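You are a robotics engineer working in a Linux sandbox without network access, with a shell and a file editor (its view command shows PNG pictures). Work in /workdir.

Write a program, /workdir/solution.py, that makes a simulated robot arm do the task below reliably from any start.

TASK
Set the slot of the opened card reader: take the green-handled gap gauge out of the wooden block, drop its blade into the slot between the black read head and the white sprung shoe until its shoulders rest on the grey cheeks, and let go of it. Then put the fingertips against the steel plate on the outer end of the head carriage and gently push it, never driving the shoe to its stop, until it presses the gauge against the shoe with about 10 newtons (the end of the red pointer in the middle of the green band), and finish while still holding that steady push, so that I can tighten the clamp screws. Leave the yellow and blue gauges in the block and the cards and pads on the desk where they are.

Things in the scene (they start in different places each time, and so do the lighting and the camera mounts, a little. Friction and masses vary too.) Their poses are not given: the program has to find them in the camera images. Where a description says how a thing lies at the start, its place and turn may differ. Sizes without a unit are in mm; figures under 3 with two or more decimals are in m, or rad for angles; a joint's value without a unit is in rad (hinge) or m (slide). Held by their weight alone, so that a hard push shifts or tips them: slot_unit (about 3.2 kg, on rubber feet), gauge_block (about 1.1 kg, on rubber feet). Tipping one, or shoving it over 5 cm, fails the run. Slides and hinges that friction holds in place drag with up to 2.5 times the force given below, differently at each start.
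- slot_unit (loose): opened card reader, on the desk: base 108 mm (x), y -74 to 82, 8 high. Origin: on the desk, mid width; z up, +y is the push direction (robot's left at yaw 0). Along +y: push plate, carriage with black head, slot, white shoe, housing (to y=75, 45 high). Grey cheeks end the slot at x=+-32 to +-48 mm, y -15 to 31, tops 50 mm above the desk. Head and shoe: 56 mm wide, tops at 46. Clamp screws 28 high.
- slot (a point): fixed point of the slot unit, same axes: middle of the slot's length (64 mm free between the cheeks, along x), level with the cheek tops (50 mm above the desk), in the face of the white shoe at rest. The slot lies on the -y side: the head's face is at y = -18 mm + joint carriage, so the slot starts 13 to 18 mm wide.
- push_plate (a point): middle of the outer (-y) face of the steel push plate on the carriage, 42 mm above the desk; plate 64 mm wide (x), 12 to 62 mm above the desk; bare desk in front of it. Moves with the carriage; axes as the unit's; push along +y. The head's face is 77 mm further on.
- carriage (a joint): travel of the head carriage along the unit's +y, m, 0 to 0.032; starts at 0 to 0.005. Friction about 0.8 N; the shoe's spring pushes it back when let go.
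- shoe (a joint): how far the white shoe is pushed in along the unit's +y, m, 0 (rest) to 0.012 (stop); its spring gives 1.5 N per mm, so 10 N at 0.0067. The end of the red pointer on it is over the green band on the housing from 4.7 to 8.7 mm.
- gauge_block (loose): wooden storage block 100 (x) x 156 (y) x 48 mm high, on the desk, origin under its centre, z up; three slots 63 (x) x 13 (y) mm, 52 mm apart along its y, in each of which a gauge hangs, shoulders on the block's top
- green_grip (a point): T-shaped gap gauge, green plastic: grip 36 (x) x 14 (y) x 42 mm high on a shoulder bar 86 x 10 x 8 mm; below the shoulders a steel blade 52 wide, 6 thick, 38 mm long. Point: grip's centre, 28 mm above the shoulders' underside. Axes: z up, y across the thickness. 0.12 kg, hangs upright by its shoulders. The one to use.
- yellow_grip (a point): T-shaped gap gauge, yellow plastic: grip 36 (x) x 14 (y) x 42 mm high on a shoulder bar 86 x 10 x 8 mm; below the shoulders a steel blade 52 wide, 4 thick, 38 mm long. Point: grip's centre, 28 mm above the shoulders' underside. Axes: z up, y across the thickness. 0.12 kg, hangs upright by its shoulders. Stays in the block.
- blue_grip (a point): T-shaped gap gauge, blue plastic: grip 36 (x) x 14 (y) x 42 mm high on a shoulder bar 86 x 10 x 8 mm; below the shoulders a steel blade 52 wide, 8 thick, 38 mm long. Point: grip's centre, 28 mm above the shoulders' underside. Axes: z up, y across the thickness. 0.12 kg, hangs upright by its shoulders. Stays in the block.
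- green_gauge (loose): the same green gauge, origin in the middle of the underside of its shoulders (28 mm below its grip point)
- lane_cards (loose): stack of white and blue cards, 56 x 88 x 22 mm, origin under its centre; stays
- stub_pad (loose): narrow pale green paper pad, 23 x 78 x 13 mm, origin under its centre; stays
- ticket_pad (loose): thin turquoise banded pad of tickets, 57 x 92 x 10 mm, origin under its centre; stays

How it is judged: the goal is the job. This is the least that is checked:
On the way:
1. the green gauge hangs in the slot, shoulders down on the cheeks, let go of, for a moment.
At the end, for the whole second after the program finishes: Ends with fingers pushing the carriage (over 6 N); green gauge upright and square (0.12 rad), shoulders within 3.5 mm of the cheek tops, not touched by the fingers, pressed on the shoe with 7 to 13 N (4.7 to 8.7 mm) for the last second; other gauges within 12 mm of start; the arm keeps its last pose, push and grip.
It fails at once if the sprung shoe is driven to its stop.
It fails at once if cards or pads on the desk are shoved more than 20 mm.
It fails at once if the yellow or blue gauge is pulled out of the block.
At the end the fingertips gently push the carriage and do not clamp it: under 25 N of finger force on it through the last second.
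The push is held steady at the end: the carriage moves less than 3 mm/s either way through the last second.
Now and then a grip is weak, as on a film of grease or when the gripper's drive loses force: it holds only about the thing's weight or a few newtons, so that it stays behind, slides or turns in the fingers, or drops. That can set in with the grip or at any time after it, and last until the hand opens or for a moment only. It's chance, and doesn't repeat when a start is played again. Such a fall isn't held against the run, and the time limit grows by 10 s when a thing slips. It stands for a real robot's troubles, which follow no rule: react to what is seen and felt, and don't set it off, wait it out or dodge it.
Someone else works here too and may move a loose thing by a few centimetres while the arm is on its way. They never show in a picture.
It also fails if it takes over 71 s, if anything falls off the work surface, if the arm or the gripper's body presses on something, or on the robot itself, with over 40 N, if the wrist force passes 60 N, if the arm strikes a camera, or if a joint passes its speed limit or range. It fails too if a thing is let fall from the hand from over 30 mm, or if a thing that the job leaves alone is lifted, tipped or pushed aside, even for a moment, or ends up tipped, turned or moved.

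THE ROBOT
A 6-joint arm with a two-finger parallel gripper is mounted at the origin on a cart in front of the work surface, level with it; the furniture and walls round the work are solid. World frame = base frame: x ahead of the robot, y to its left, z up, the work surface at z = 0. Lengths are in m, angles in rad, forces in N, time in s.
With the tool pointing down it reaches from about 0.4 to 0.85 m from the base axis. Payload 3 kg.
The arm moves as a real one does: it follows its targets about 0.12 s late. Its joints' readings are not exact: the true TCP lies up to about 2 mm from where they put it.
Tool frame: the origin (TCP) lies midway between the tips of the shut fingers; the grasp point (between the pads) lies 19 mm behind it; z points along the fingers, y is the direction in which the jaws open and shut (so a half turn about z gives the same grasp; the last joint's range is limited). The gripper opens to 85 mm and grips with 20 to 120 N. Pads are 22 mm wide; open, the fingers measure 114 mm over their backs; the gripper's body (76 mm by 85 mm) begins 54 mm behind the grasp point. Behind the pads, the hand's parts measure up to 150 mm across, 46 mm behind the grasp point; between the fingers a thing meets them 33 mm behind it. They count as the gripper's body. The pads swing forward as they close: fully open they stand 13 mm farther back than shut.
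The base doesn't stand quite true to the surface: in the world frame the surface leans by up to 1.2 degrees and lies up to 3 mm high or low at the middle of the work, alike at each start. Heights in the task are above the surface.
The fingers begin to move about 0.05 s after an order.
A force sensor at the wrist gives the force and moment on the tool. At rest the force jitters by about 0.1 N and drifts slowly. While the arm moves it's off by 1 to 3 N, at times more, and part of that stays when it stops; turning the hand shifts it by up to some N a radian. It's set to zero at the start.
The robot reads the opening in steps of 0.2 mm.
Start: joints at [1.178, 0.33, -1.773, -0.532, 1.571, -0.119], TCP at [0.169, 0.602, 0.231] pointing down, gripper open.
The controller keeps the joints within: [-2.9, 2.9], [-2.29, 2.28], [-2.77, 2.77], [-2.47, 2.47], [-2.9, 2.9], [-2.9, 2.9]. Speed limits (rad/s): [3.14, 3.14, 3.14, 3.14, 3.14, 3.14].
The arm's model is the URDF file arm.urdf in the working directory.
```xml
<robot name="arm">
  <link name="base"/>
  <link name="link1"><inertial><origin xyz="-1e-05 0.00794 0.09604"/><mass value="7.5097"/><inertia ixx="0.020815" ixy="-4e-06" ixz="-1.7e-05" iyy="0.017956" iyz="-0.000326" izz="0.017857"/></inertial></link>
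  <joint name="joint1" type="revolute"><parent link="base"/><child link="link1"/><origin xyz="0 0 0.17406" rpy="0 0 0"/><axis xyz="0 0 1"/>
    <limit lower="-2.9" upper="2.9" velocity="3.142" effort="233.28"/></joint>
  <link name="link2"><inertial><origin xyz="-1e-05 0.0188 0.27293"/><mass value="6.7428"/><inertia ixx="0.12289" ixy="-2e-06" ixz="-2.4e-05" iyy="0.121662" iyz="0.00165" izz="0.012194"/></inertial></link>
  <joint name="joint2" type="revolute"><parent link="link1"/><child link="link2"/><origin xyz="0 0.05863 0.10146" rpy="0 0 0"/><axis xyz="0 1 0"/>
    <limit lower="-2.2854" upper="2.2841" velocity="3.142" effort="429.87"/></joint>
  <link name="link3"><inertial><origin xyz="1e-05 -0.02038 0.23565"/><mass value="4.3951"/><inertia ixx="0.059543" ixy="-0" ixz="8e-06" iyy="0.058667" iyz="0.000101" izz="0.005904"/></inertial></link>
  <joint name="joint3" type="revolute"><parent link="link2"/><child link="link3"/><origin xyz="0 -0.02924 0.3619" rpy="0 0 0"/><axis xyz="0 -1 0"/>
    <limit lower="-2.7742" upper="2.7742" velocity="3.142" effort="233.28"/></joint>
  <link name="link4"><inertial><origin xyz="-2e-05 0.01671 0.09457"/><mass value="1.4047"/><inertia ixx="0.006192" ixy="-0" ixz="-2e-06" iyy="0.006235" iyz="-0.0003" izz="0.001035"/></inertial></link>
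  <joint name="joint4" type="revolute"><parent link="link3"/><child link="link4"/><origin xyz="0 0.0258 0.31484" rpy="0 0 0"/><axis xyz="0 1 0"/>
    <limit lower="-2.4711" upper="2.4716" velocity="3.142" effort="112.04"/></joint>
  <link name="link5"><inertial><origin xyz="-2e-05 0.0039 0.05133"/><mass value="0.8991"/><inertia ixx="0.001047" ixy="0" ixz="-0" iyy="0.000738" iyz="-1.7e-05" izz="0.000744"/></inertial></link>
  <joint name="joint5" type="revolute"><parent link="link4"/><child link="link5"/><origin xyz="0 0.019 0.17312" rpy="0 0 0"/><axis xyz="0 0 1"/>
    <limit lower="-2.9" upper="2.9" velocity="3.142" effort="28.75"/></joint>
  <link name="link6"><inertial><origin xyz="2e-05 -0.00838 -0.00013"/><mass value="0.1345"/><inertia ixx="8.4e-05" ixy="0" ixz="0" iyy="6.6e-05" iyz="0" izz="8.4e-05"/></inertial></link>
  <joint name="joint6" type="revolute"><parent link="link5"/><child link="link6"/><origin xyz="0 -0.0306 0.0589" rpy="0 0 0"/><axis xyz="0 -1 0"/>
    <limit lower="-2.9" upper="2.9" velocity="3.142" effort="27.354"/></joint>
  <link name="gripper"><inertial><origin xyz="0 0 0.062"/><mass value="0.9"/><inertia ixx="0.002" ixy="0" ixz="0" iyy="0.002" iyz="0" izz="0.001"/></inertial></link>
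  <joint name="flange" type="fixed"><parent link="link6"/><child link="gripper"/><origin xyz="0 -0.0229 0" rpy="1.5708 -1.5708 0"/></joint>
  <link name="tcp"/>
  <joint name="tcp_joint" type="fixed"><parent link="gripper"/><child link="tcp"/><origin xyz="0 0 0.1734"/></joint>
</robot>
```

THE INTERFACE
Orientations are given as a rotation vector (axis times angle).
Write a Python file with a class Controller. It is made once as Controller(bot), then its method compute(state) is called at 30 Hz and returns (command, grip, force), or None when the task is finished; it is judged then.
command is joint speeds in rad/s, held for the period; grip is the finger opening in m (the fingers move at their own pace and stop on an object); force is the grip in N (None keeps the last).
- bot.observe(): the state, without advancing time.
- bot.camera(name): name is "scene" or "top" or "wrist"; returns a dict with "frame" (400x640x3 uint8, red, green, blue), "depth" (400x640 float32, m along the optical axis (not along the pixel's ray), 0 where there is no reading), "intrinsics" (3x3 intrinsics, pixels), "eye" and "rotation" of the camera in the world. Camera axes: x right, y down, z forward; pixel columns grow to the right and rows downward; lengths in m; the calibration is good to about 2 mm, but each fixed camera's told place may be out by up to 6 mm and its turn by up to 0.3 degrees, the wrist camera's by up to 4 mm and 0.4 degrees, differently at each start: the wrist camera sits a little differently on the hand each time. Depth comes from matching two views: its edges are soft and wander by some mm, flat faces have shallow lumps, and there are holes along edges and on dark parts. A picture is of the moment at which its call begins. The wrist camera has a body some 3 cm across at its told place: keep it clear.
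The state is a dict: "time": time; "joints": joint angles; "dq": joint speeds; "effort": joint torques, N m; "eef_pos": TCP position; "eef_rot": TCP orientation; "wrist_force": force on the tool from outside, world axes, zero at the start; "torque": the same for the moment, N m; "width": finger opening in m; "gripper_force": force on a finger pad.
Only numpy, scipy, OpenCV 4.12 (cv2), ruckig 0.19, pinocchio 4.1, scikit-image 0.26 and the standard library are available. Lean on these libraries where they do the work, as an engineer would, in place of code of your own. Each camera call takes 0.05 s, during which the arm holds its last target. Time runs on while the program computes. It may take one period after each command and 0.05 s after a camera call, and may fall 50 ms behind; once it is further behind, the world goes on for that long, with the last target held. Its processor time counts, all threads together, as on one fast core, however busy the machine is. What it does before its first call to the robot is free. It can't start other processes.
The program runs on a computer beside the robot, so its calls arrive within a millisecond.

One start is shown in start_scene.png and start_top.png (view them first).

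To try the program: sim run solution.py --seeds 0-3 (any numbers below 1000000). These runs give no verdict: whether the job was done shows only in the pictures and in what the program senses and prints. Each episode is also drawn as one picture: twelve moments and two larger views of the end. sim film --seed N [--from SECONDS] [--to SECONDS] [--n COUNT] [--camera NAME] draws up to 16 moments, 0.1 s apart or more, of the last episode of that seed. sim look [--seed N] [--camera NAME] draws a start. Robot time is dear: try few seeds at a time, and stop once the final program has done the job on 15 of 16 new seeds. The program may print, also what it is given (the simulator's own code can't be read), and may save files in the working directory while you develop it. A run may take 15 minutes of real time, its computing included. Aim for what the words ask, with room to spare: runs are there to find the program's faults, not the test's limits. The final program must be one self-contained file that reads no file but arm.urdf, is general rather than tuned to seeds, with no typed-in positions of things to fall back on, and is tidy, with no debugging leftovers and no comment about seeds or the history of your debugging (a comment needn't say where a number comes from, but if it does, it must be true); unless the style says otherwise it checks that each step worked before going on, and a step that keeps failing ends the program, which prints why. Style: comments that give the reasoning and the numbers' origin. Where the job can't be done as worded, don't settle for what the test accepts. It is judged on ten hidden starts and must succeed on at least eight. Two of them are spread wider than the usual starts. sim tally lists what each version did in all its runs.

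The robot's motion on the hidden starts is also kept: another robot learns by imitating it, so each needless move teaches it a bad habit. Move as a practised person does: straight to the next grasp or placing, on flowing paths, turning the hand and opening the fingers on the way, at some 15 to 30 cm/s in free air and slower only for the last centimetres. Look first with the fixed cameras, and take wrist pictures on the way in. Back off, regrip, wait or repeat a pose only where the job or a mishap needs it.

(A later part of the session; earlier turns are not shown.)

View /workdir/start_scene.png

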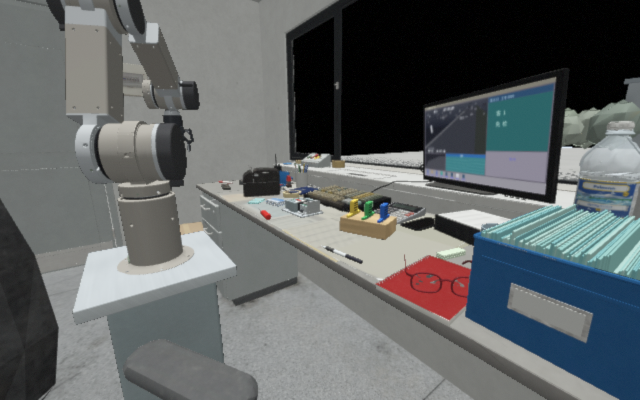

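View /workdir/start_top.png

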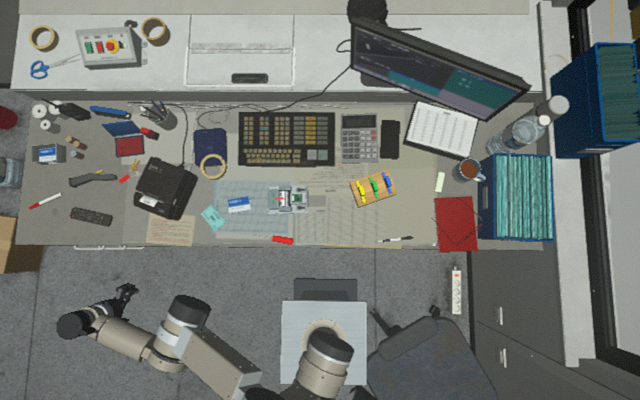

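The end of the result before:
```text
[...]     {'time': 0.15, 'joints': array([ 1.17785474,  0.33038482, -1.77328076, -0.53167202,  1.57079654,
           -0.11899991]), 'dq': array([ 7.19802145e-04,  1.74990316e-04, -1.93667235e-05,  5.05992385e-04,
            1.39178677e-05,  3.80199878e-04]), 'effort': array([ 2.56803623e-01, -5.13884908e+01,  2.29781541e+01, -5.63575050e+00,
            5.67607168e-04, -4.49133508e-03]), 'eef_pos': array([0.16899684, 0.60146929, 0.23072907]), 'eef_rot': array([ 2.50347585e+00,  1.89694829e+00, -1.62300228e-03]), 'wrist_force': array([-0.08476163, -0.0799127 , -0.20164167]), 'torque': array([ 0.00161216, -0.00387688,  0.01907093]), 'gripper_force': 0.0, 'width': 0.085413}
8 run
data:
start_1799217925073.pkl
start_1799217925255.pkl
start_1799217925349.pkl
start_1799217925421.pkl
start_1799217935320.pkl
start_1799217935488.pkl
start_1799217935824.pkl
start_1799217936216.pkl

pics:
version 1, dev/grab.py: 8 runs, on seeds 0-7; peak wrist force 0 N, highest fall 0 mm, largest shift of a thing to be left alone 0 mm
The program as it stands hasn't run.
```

```bash
cd /workdir; cat > dev/v.py <<'E'
import pickle,glob,cv2,numpy as np
from scipy.spatial.transform import Rotation as R
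def cloud(c):
    K=c['intrinsics'];d=c['depth'];v,u=np.mgrid[:400,:640]
    P=np.stack([(u-K[0,2])/K[0,0]*d,(v-K[1,2])/K[1,1]*d,d],-1)
    return P@R.from_rotvec(c['rotation']).as_matrix().T+c['eye']
if __name__=='__main__':
  rows=[];r2=[];r3=[]
  for f in sorted(glob.glob('data/start*')):
    d=pickle.load(open(f,'rb'));c=d['top']
    im=c['frame'][140:260,190:450,::-1];z=cloud(c)[140:260,190:450,2]
    zz=cv2.applyColorMap(np.clip((z+.02)/.14*255,0,255).astype('u1'),cv2.COLORMAP_TURBO);zz[c['depth'][140:260,190:450]==0]=0
    rows.append(cv2.resize(np.hstack([im,zz]),None,fx=3,fy=3,interpolation=cv2.INTER_NEAREST))
  cv2.imwrite('pics/a.png',np.vstack(rows[:4]));cv2.imwrite('pics/b.png',np.vstack(rows[4:]))
  cv2.imwrite('pics/w.png',d['wrist']['frame'][...,::-1])
  c=d['wrist'];s=d['state'];Rt=R.from_rotvec(s['eef_rot']).as_matrix()
  print(Rt.T@(c['eye']-s['eef_pos']),Rt.T@R.from_rotvec(c['rotation']).as_matrix())
E
python3 dev/v.py
```

View /workdir/pics/a.png

View /workdir/pics/b.png

View /workdir/pics/w.png

```text
[ 0.08408922 -0.01941208 -0.14409077] [[-1.03713261e-04 -9.44944224e-01 -3.27231421e-01]
 [ 9.99999956e-01 -6.63080063e-06 -2.97793896e-04]
 [ 2.79228815e-04 -3.27231437e-01  9.44944183e-01]]
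```

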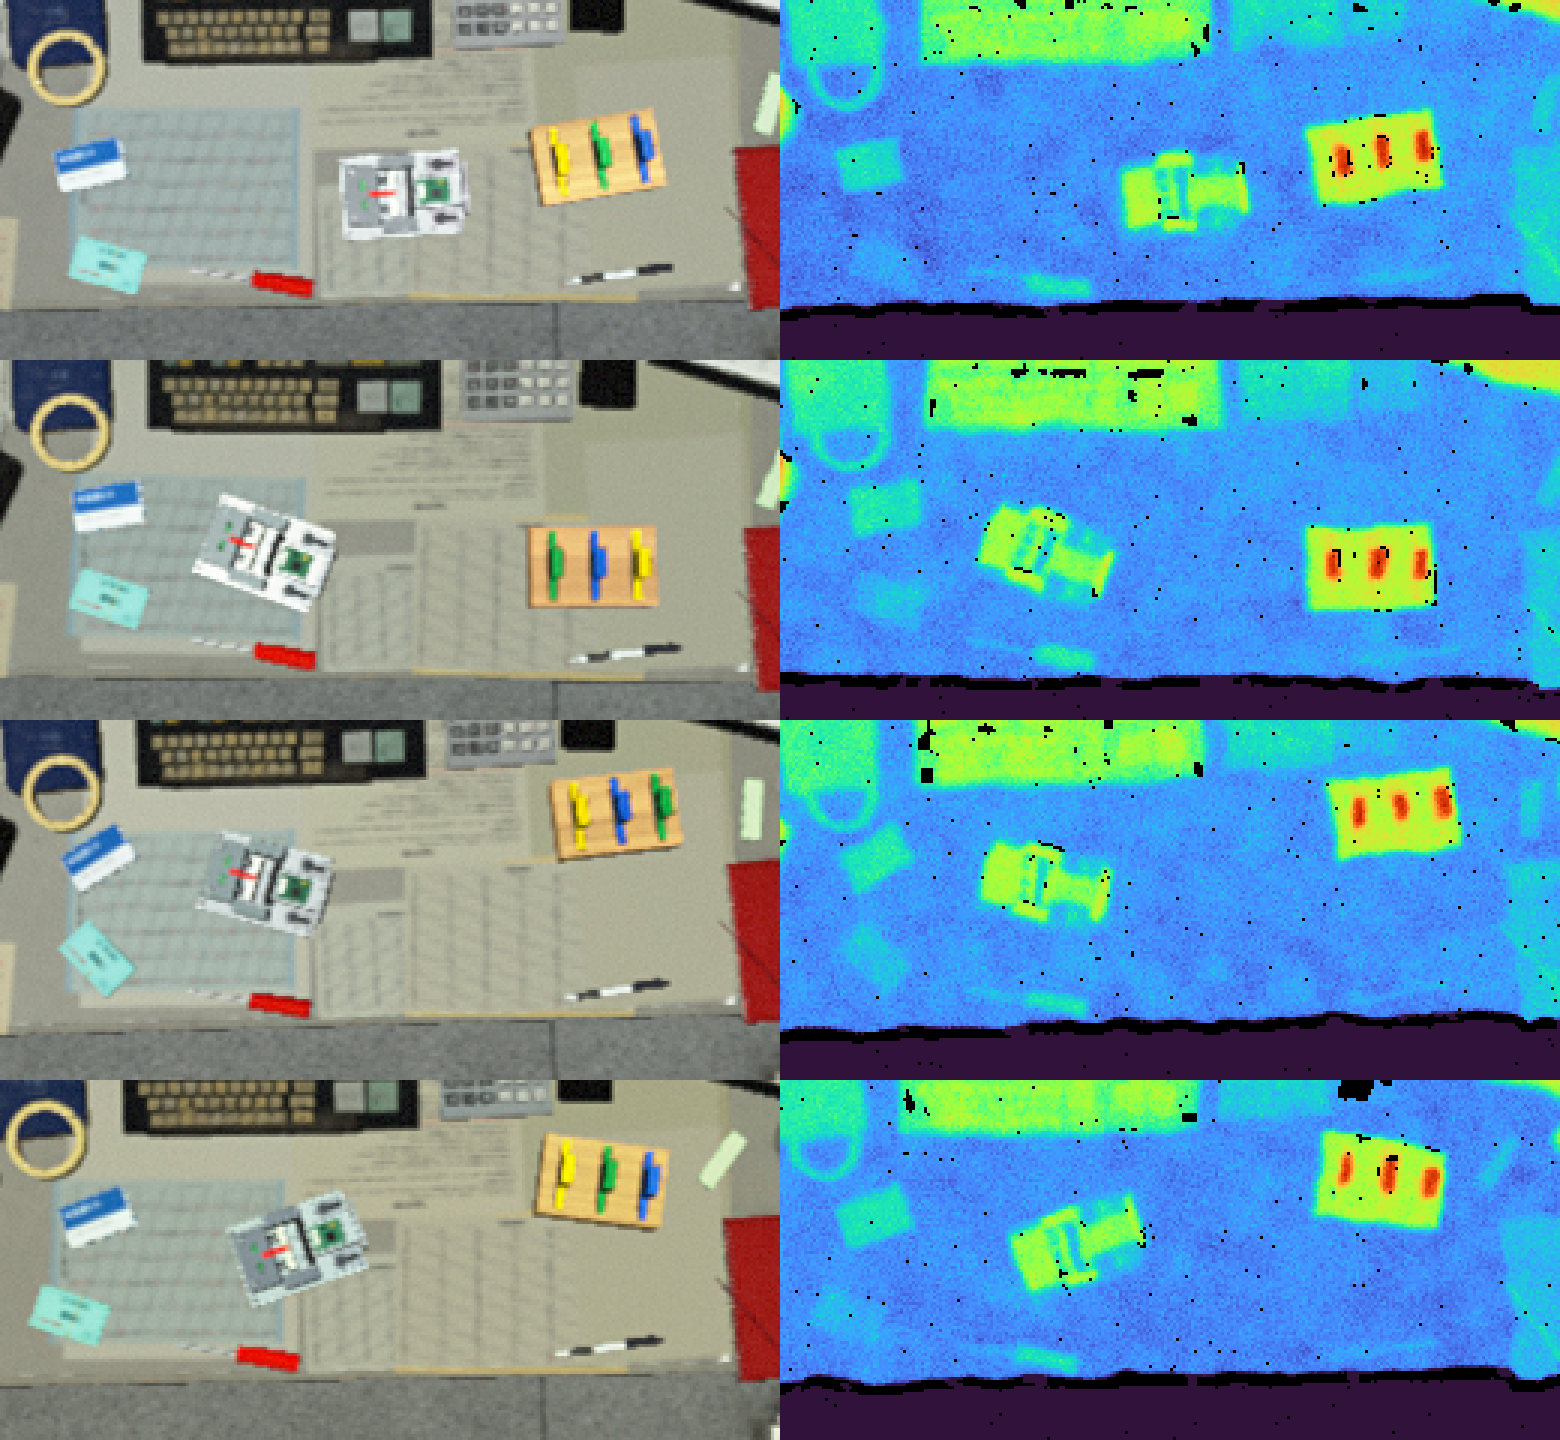

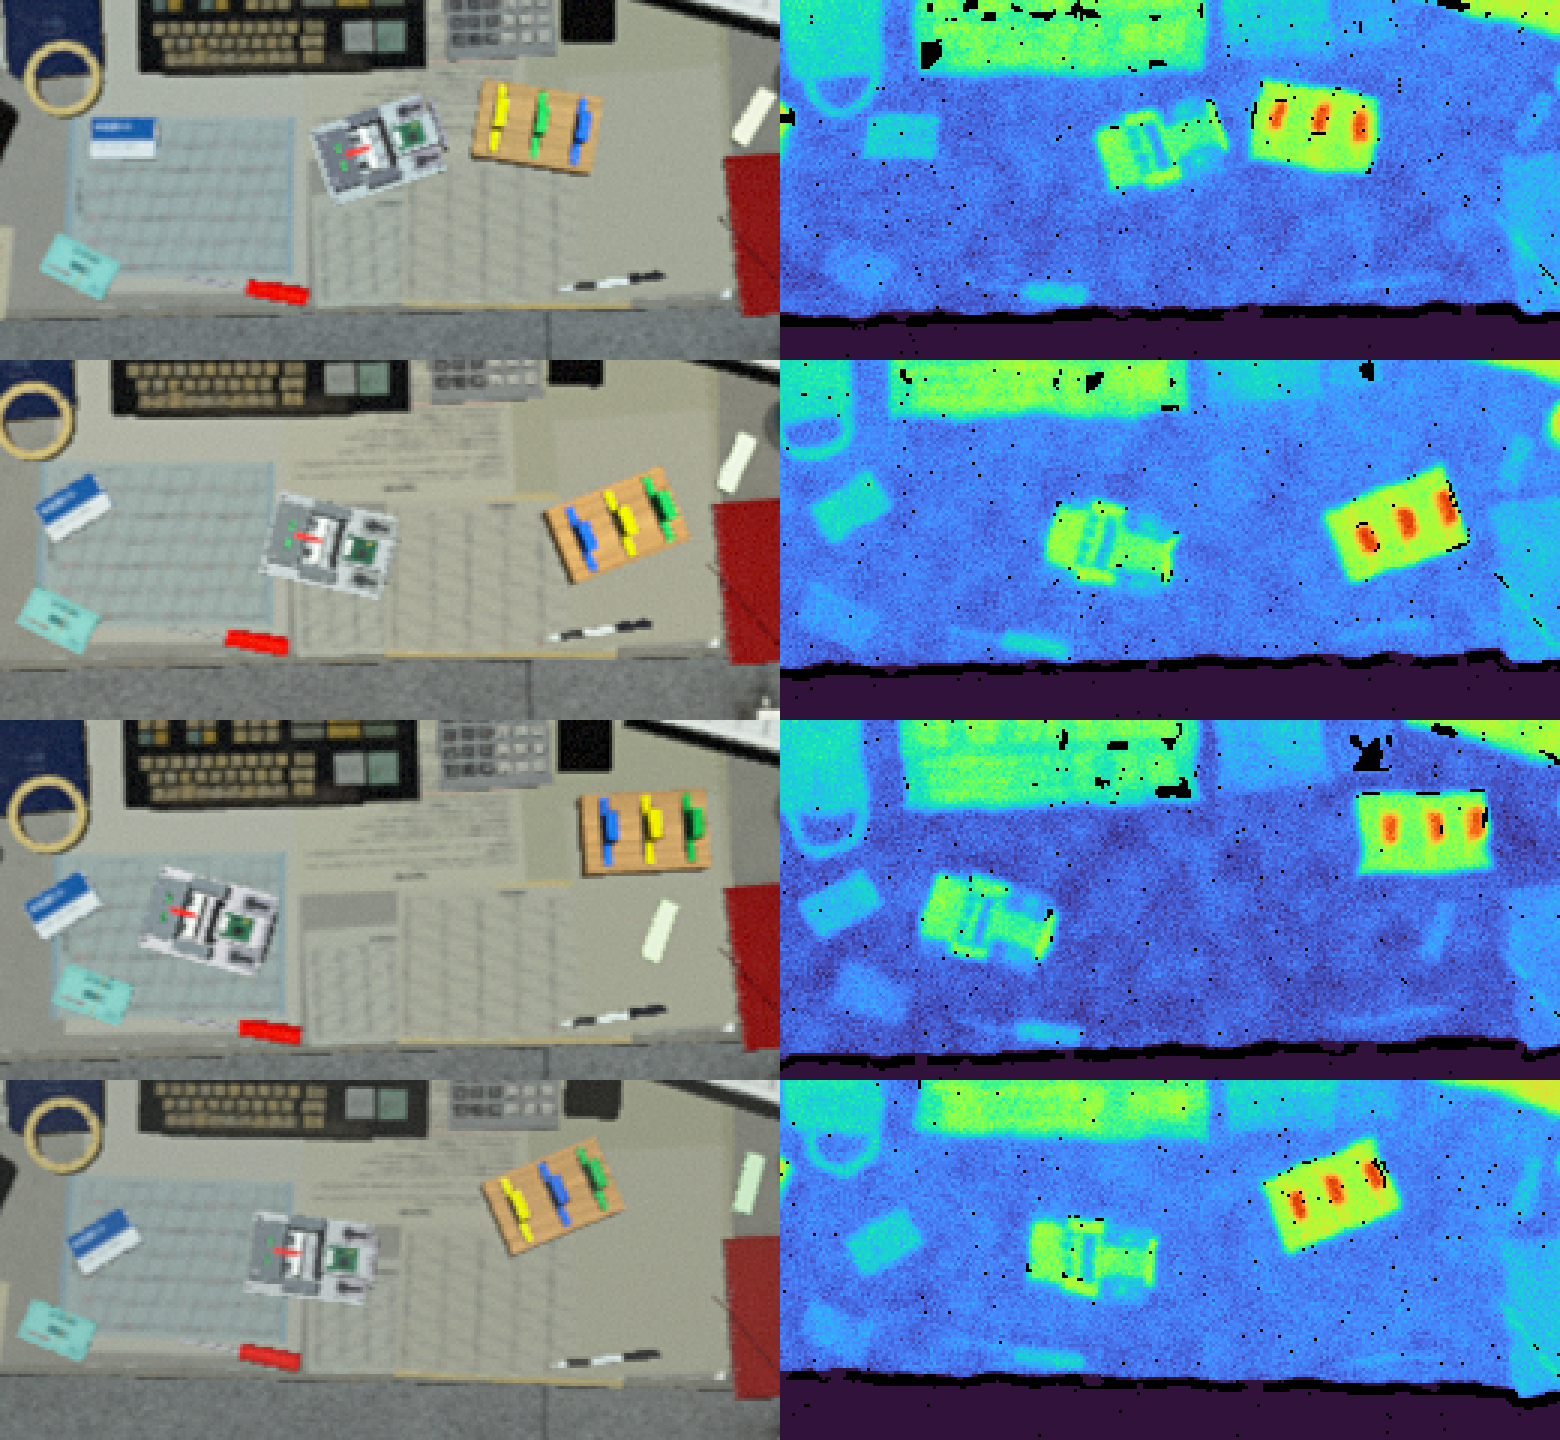

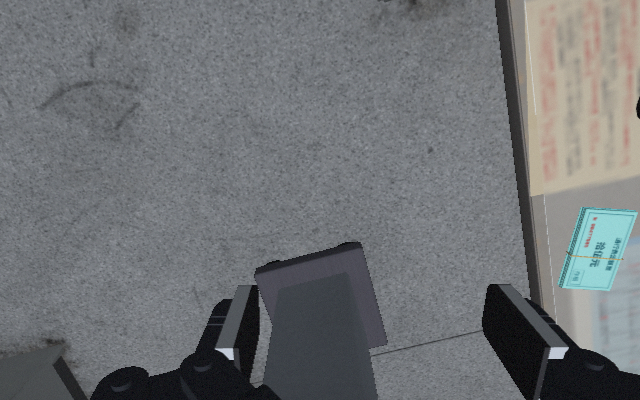

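```bash
cd /workdir; cat > dev/survey.py <<'E'
import numpy as np, pickle, time, cv2, pinocchio as pin
from scipy.spatial.transform import Rotation as R
from scipy import ndimage as ni
def cloud(c):
    K=c['intrinsics'];d=c['depth'];v,u=np.mgrid[:400,:640]
    P=np.stack([(u-K[0,2])/K[0,0]*d,(v-K[1,2])/K[1,1]*d,d],-1)
    return P@R.from_rotvec(c['rotation']).as_matrix().T+c['eye']
def down(y): return R.from_euler('z',y).as_matrix()@np.diag([1.,-1,-1])
class Controller:
    def __init__(s,bot):
        s.m=pin.buildModelFromUrdf('arm.urdf');s.d=s.m.createData();s.f=s.m.getFrameId('tcp')
        s.bot=bot;s.log=[];s.pics=[];s.g=s.run();s.w=0.085
    def ik(s,p,Rm):
        q=s.q.copy()
        for _ in range(4):
            J=pin.computeFrameJacobian(s.m,s.d,q,s.f,pin.LOCAL_WORLD_ALIGNED);pin.framesForwardKinematics(s.m,s.d,q);M=s.d.oMf[s.f]
            q+=np.linalg.solve(J,np.r_[p-M.translation,pin.log3(Rm@M.rotation.T)])
        return q
    def go(s,x,T):
        x0=s.x.copy();n=int(T*30)
        for i in range(1,n+1):
            u=i/n;s.x=x0+(np.array(x)-x0)*(10*u**3-15*u**4+6*u**5)
            q=s.ik(s.x[:3],down(s.x[3]));v=(q-s.q)*30;s.q=q
            yield v,s.w,40
    def wait(s,T):
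        for i in range(int(T*30)): yield np.zeros(6),s.w,40
    def pic(s,n='wrist'):
        st=s.bot.observe();c=s.bot.camera(n);c['state']=st;c['name']=n;s.pics.append(c);return c
    def run(s):
        st=s.st;s.q=st['joints'].copy();Rm=R.from_rotvec(st['eef_rot']).as_matrix()
        s.x=np.r_[st['eef_pos'],np.arctan2(Rm[1,0],Rm[0,0])]
        c=s.pic('top');s.pic();P=cloud(c);f=c['frame'].astype(int)
        roi=(P[...,0]>.4)&(P[...,0]<.72)&(abs(P[...,1])<.45)
        gm=roi&(P[...,2]>.07)&(f[...,1]>f[...,0]+40)&(f[...,1]>f[...,2]+25);g=np.median(P[gm],0)
        rm=roi&(P[...,2]>.027)&(P[...,1]>-.2)&(f[...,0]>f[...,1]+90)&(f[...,0]>f[...,2]+90)&(P[...,1]<.3);r=np.median(P[rm],0)
        print(g,r)
        s.w=.036
        yield from s.go([r[0]-.03,r[1]-.03,.2,0],2.5);yield from s.wait(.4);s.pic()
        yield from s.go([r[0]-.03,r[1]-.03,.11,0],1);yield from s.wait(.4);s.pic()
        yield from s.go([r[0]-.03,r[1]-.09,.12,0],1);yield from s.wait(.4);s.pic()
        s.w=0
        yield from s.go([r[0],r[1]-.06,.11,1.57],1.5);yield from s.wait(.4);s.pic();s.pic('scene')
        s.w=.036
        yield from s.go([g[0],g[1],.18,0],2);yield from s.wait(.4);s.pic()
        yield from s.go([g[0],g[1],.12,0],1);yield from s.wait(.4);s.pic()
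        for i,o in enumerate(s.go([g[0],g[1]+.2,.2,0],1.5)):
            yield o
            if i==22: s.pic()
        yield from s.wait(.4)
        pickle.dump((s.pics,s.log),open('data/survey_%d.pkl'%int(time.time()*1000),'wb'))
    def compute(s,st):
        s.st=st;o=next(s.g,None);s.log.append((st,s.q.copy(),s.x.copy()));return o
E
sim run dev/survey.py --seeds 0-1; ls pics data
cat > dev/v2.py <<'E'
import sys;sys.path.insert(0,'dev')
from v import *
for k,f in enumerate(sorted(glob.glob('data/survey*'))):
    pics,log=pickle.load(open(f,'rb'));rows=[]
    for c in pics[2:]:
        if c['name']!='wrist':continue
        z=cloud(c)[...,2];zz=cv2.applyColorMap(np.clip((z+.01)/.12*255,0,255).astype('u1'),cv2.COLORMAP_TURBO);zz[c['depth']==0]=0
        rows.append(np.hstack([c['frame'][...,::-1],zz]))
    cv2.imwrite(f'pics/s{k}a.png',np.vstack(rows[:4]));cv2.imwrite(f'pics/s{k}b.png',np.vstack(rows[4:]))
E
python3 dev/v2.py
```

View /workdir/pics/s0a.png

View /workdir/pics/s0b.png

```text
seed 0: ran (15.22 s, 0.12 s of it while the program computed)
  peaks (forces smoothed over 0.04 s; joint_speed as a share of its limit): {'wrist_N': 1.73, 'joint_speed': 0.59}
  printed:
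    [ 0.4900755  -0.16750695  0.09287622] [0.52361234 0.21862418 0.04344722]
seed 1: ran (15.21 s, 0.11 s of it while the program computed)
  peaks (forces smoothed over 0.04 s; joint_speed as a share of its limit): {'wrist_N': 1.78, 'joint_speed': 0.59}
  printed:
    [ 0.58658581 -0.25345822  0.09450829] [0.50671289 0.15586381 0.04504504]
seed 0 drawn, picture: /workdir/pics/film_10_0.png
seed 1 drawn, picture: /workdir/pics/film_10_1.png
2 run
data:
start_1799217925073.pkl
start_1799217925255.pkl
start_1799217925349.pkl
start_1799217925421.pkl
start_1799217935320.pkl
start_1799217935488.pkl
start_1799217935824.pkl
start_1799217936216.pkl
survey_1799218091473.pkl
survey_1799218091798.pkl

pics:
a.png
b.png
film_10_0.png
film_10_1.png
w.png
```

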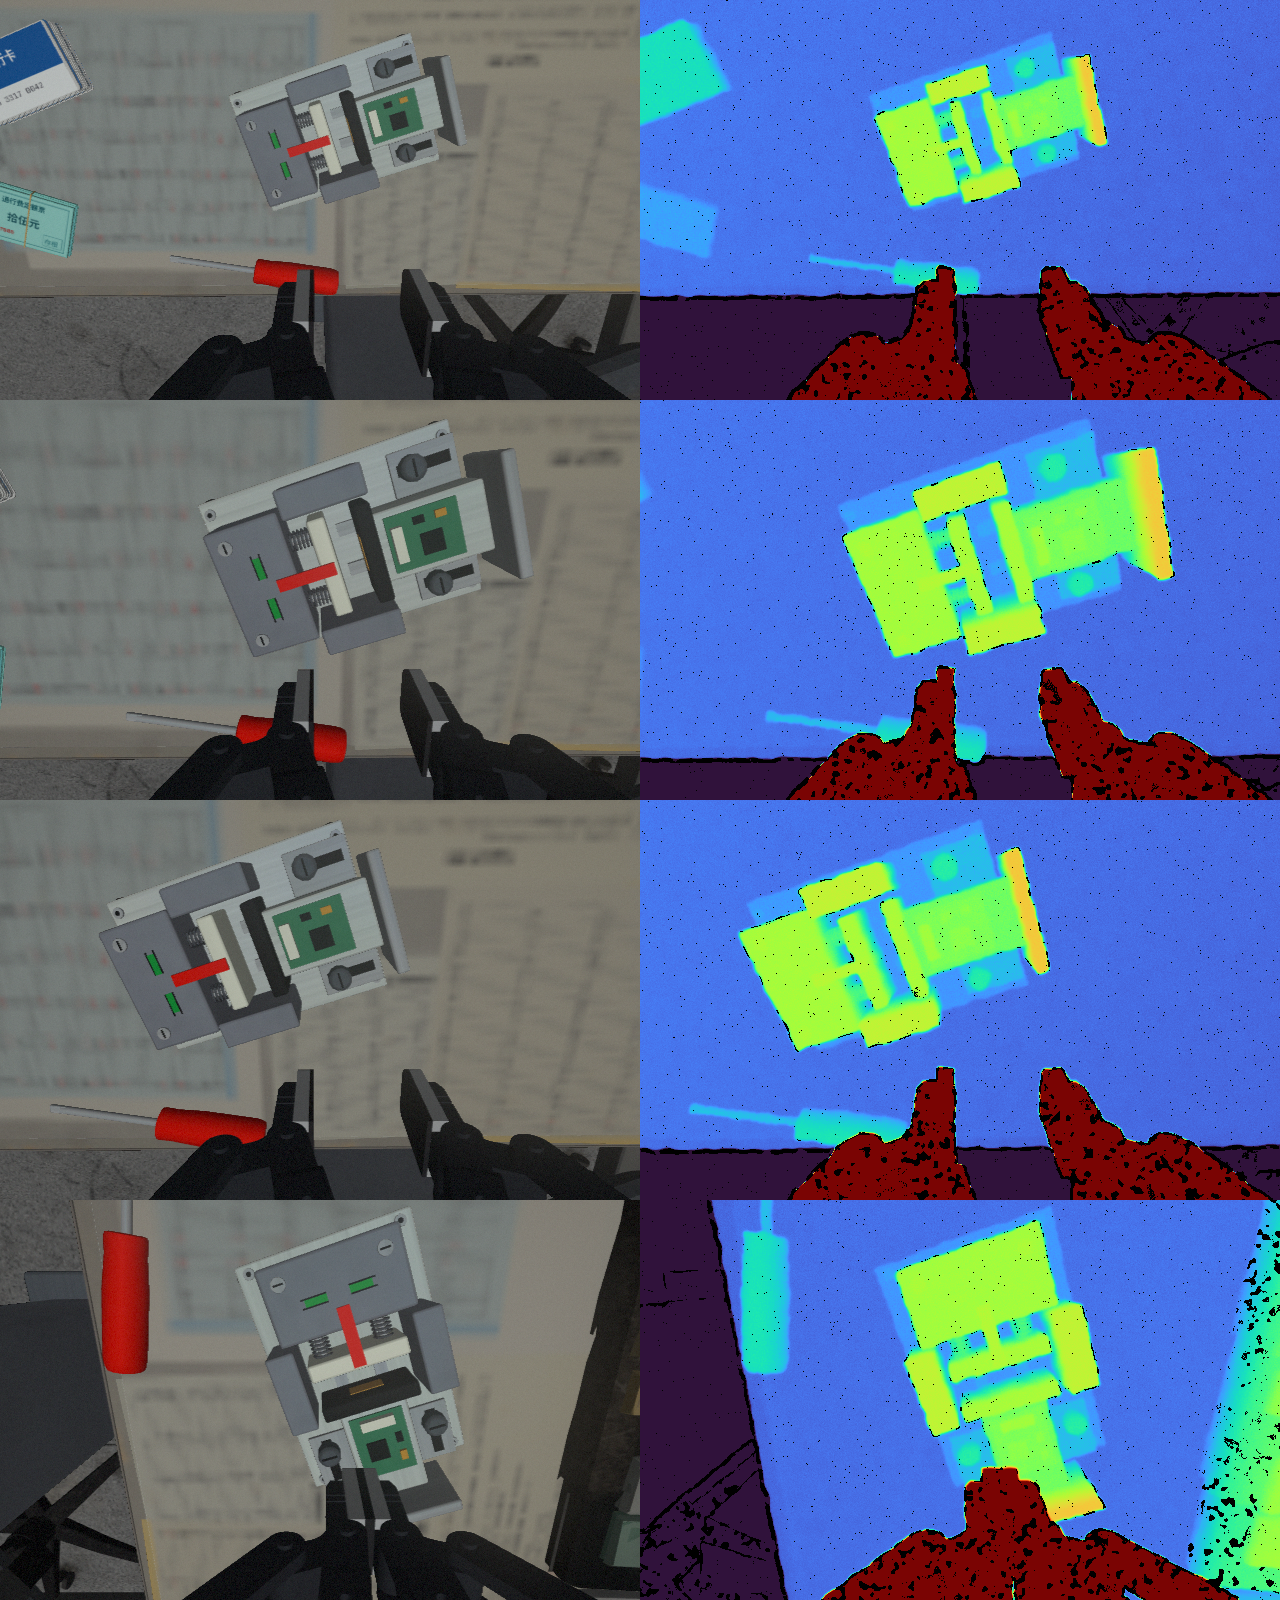

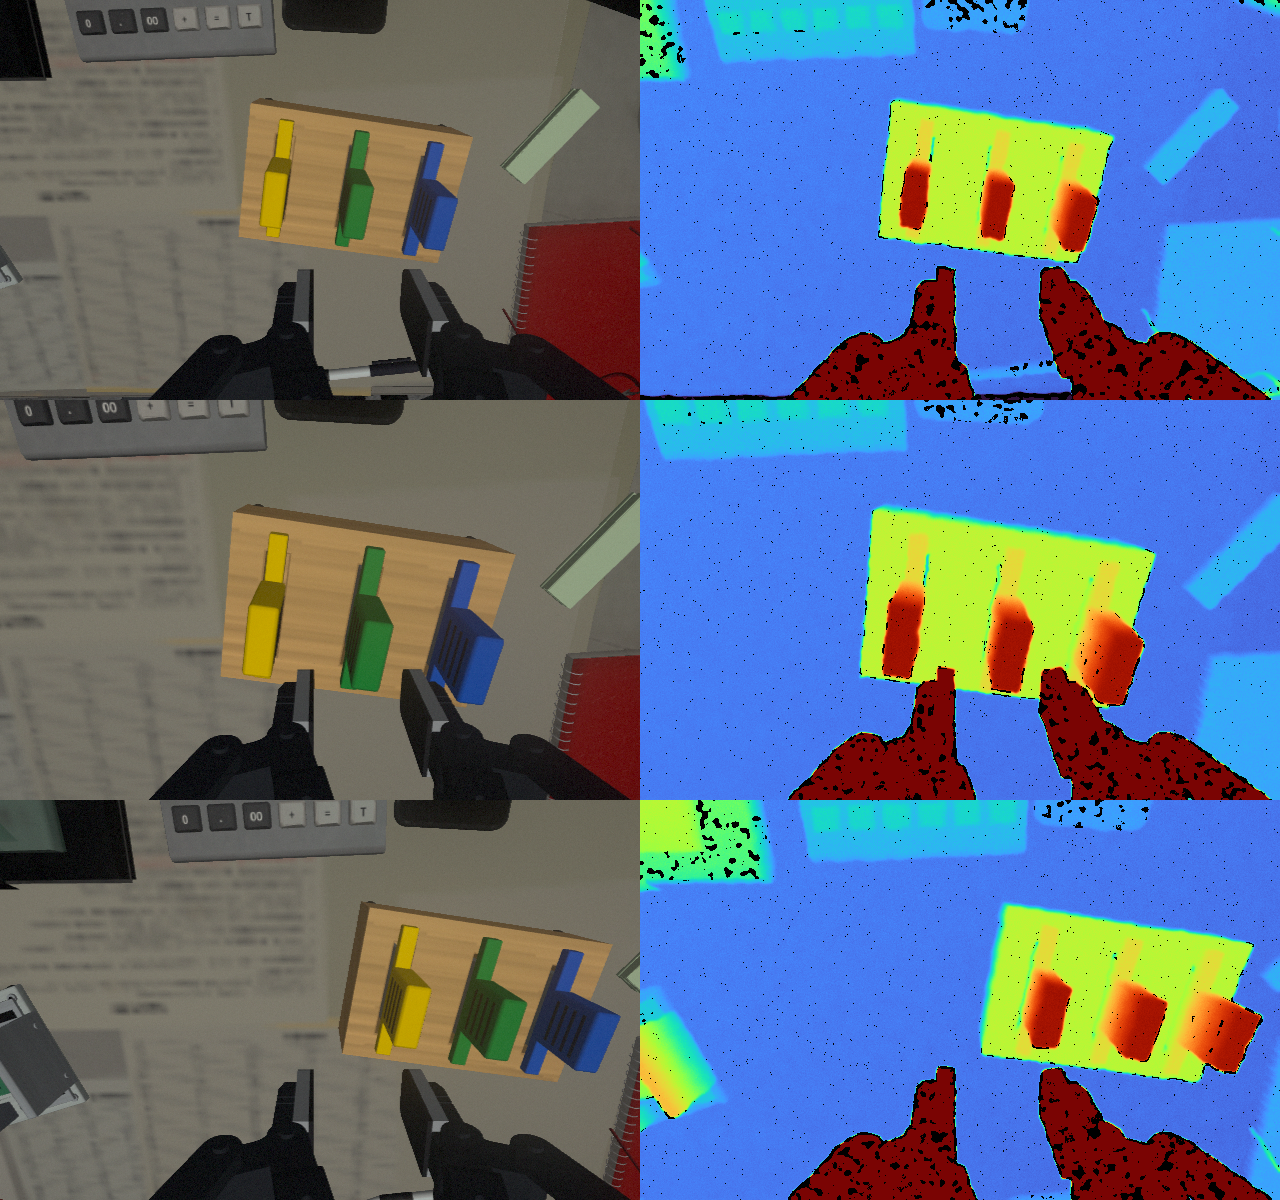

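```bash
cd /workdir; python3 -c "import matplotlib; print(matplotlib.__version__)"; cat > dev/plot.py <<'E'
import cv2,numpy as np
def plot(panels,path,W=1400,H=220):
    ims=[];cols=[(0,0,255),(0,150,0),(255,0,0),(0,150,200),(200,0,200),(0,0,0)]
    for name,x,Y in panels:
        x=np.array(x);Y=np.array(Y).reshape(len(x),-1);im=np.full((H,W,3),255,'u1');lo,hi=Y.min(),Y.max()+1e-9
        X=lambda v:(v-x.min())/(np.ptp(x)+1e-12)*(W-80)+70;F=lambda v:H-20-(v-lo)/(hi-lo)*(H-35)
        for v in np.linspace(lo,hi,5): cv2.line(im,(70,int(F(v))),(W,int(F(v))),(220,)*3);cv2.putText(im,'%.3g'%v,(0,int(F(v))),0,.4,(0,0,0))
        for v in np.linspace(x.min(),x.max(),15): cv2.line(im,(int(X(v)),0),(int(X(v)),H),(220,)*3);cv2.putText(im,'%.3g'%v,(int(X(v))-15,H-4),0,.4,(0,0,0))
        for k in range(Y.shape[1]): cv2.polylines(im,[np.c_[X(x),F(Y[:,k])].astype('i4')],0,cols[k%6],1,cv2.LINE_AA)
        cv2.putText(im,name,(80,12),0,.5,(0,0,0));ims.append(im)
    cv2.imwrite(path,np.vstack(ims))
E
cat > dev/v3.py <<'E'
import sys;sys.path.insert(0,'dev')
from v import *;from plot import plot
fs=sorted(glob.glob('data/survey*'))
pics,log=pickle.load(open(fs[0],'rb'))
t=[l[0]['time'] for l in log]
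plot([('pos',t,[l[0]['eef_pos'] for l in log]),('err mm',t,[1e3*(l[0]['eef_pos']-l[2][:3]) for l in log]),('dq',t,[l[0]['dq'] for l in log]),('F',t,[l[0]['wrist_force'] for l in log]),('M',t,[l[0]['torque'] for l in log]),('w',t,[l[0]['width'] for l in log])],'pics/p.png')
for f in fs:
  pics,log=pickle.load(open(f,'rb'))
  for c in pics:
    if c['name']!='wrist':continue
    s=c['state'];Rt=R.from_rotvec(s['eef_rot']).as_matrix()
    P=cloud(c).reshape(-1,3);m=(abs(P[:,2])<.015)&(c['depth'].ravel()>0);Q=P[m]
    for _ in range(4):
        if len(Q)<100:break
        A=np.c_[Q[:,:2]-[.55,0],np.ones(len(Q))];k=np.linalg.lstsq(A,Q[:,2])[0];r=Q[:,2]-A@k;Q=Q[abs(r)<2.*r.std()]
    print(round(s['time'],2),1e3*Rt.T@(c['eye']-s['eef_pos']),k*1e3,r.std()*1e3)
  l=[x for x in log if x[0]['time']>2.9][0];print('ss',1e3*(l[0]['eef_pos']-l[2][:3]))
E
python3 dev/v3.py
```

View /workdir/pics/p.png

View /workdir/pics/film_10_0.png

```text
0.05 [  84.08860495  -19.41309391 -144.09034951] [ 2.94503184 -2.66182008  5.25036797] 0.8150084465470792
3.0 [  84.0880523   -19.41085382 -144.08565   ] [2.28538056 5.70756554 5.33629001] 0.6488680359440707
4.45 [  84.08890712  -19.40991075 -144.08542133] [2.29047289 5.66364115 5.27022956] 0.5732195962601041
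5.9 [  84.08921343  -19.40958358 -144.08783292] [2.94135916 5.92302559 5.71845267] 0.5769078213011963
7.85 [  84.08798148  -19.41120956 -144.08793733] [3.39337354 1.01938193 6.20811337] 0.5978369092329427
10.35 [  84.08957671  -19.40907386 -144.0888989 ] [5.53450864 6.39098341 9.11915835] 0.6441728745485331
11.8 [  84.08818457  -19.41048059 -144.0895898 ] [5.67736266 5.69906825 8.92288877] 0.5724931911502481
12.62 [  84.08911841  -19.40935491 -144.08609529] [4.91089168 5.53412695 8.34777411] 0.586671369612942
ss [0.09309933 0.12780333 0.43796974]
0.05 [  84.08896155  -19.41799626 -144.08373482] [ 0.37781196 -1.27605312  0.33877281] 0.7609237100297713
3.12 [  84.08941988  -19.41680413 -144.08373089] [2.05606287 9.54919089 1.86716902] 0.6581134495983835
4.58 [  84.08913398  -19.41868623 -144.0870765 ] [2.03978923 9.45799523 2.56750545] 0.5990945715932638
6.03 [  84.08831892  -19.41770634 -144.08709245] [2.66008264 9.68786868 3.11061939] 0.5874860055958958
7.97 [  84.08991015  -19.41934253 -144.08475927] [-1.13279929  1.09109473  4.34412542] 0.6155446999579205
10.47 [  84.09041328  -19.41698163 -144.09032347] [5.51824951 9.39161749 6.24482134] 0.6435048472907696
11.93 [  84.08954217  -19.41713543 -144.0884315 ] [5.55160629 9.28629141 6.70373597] 0.5805436966332751
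12.74 [  84.09006807  -19.4170723  -144.08918293] [5.1291211  9.93208628 5.51353668] 0.6091455341573351
ss [-0.01331195  0.11881139  0.45603771]
Traceback (most recent call last):
  File "<string>", line 1, in <module>
    import matplotlib; print(matplotlib.__version__)
    ^^^^^^^^^^^^^^^^^
ModuleNotFoundError: No module named 'matplotlib'
```

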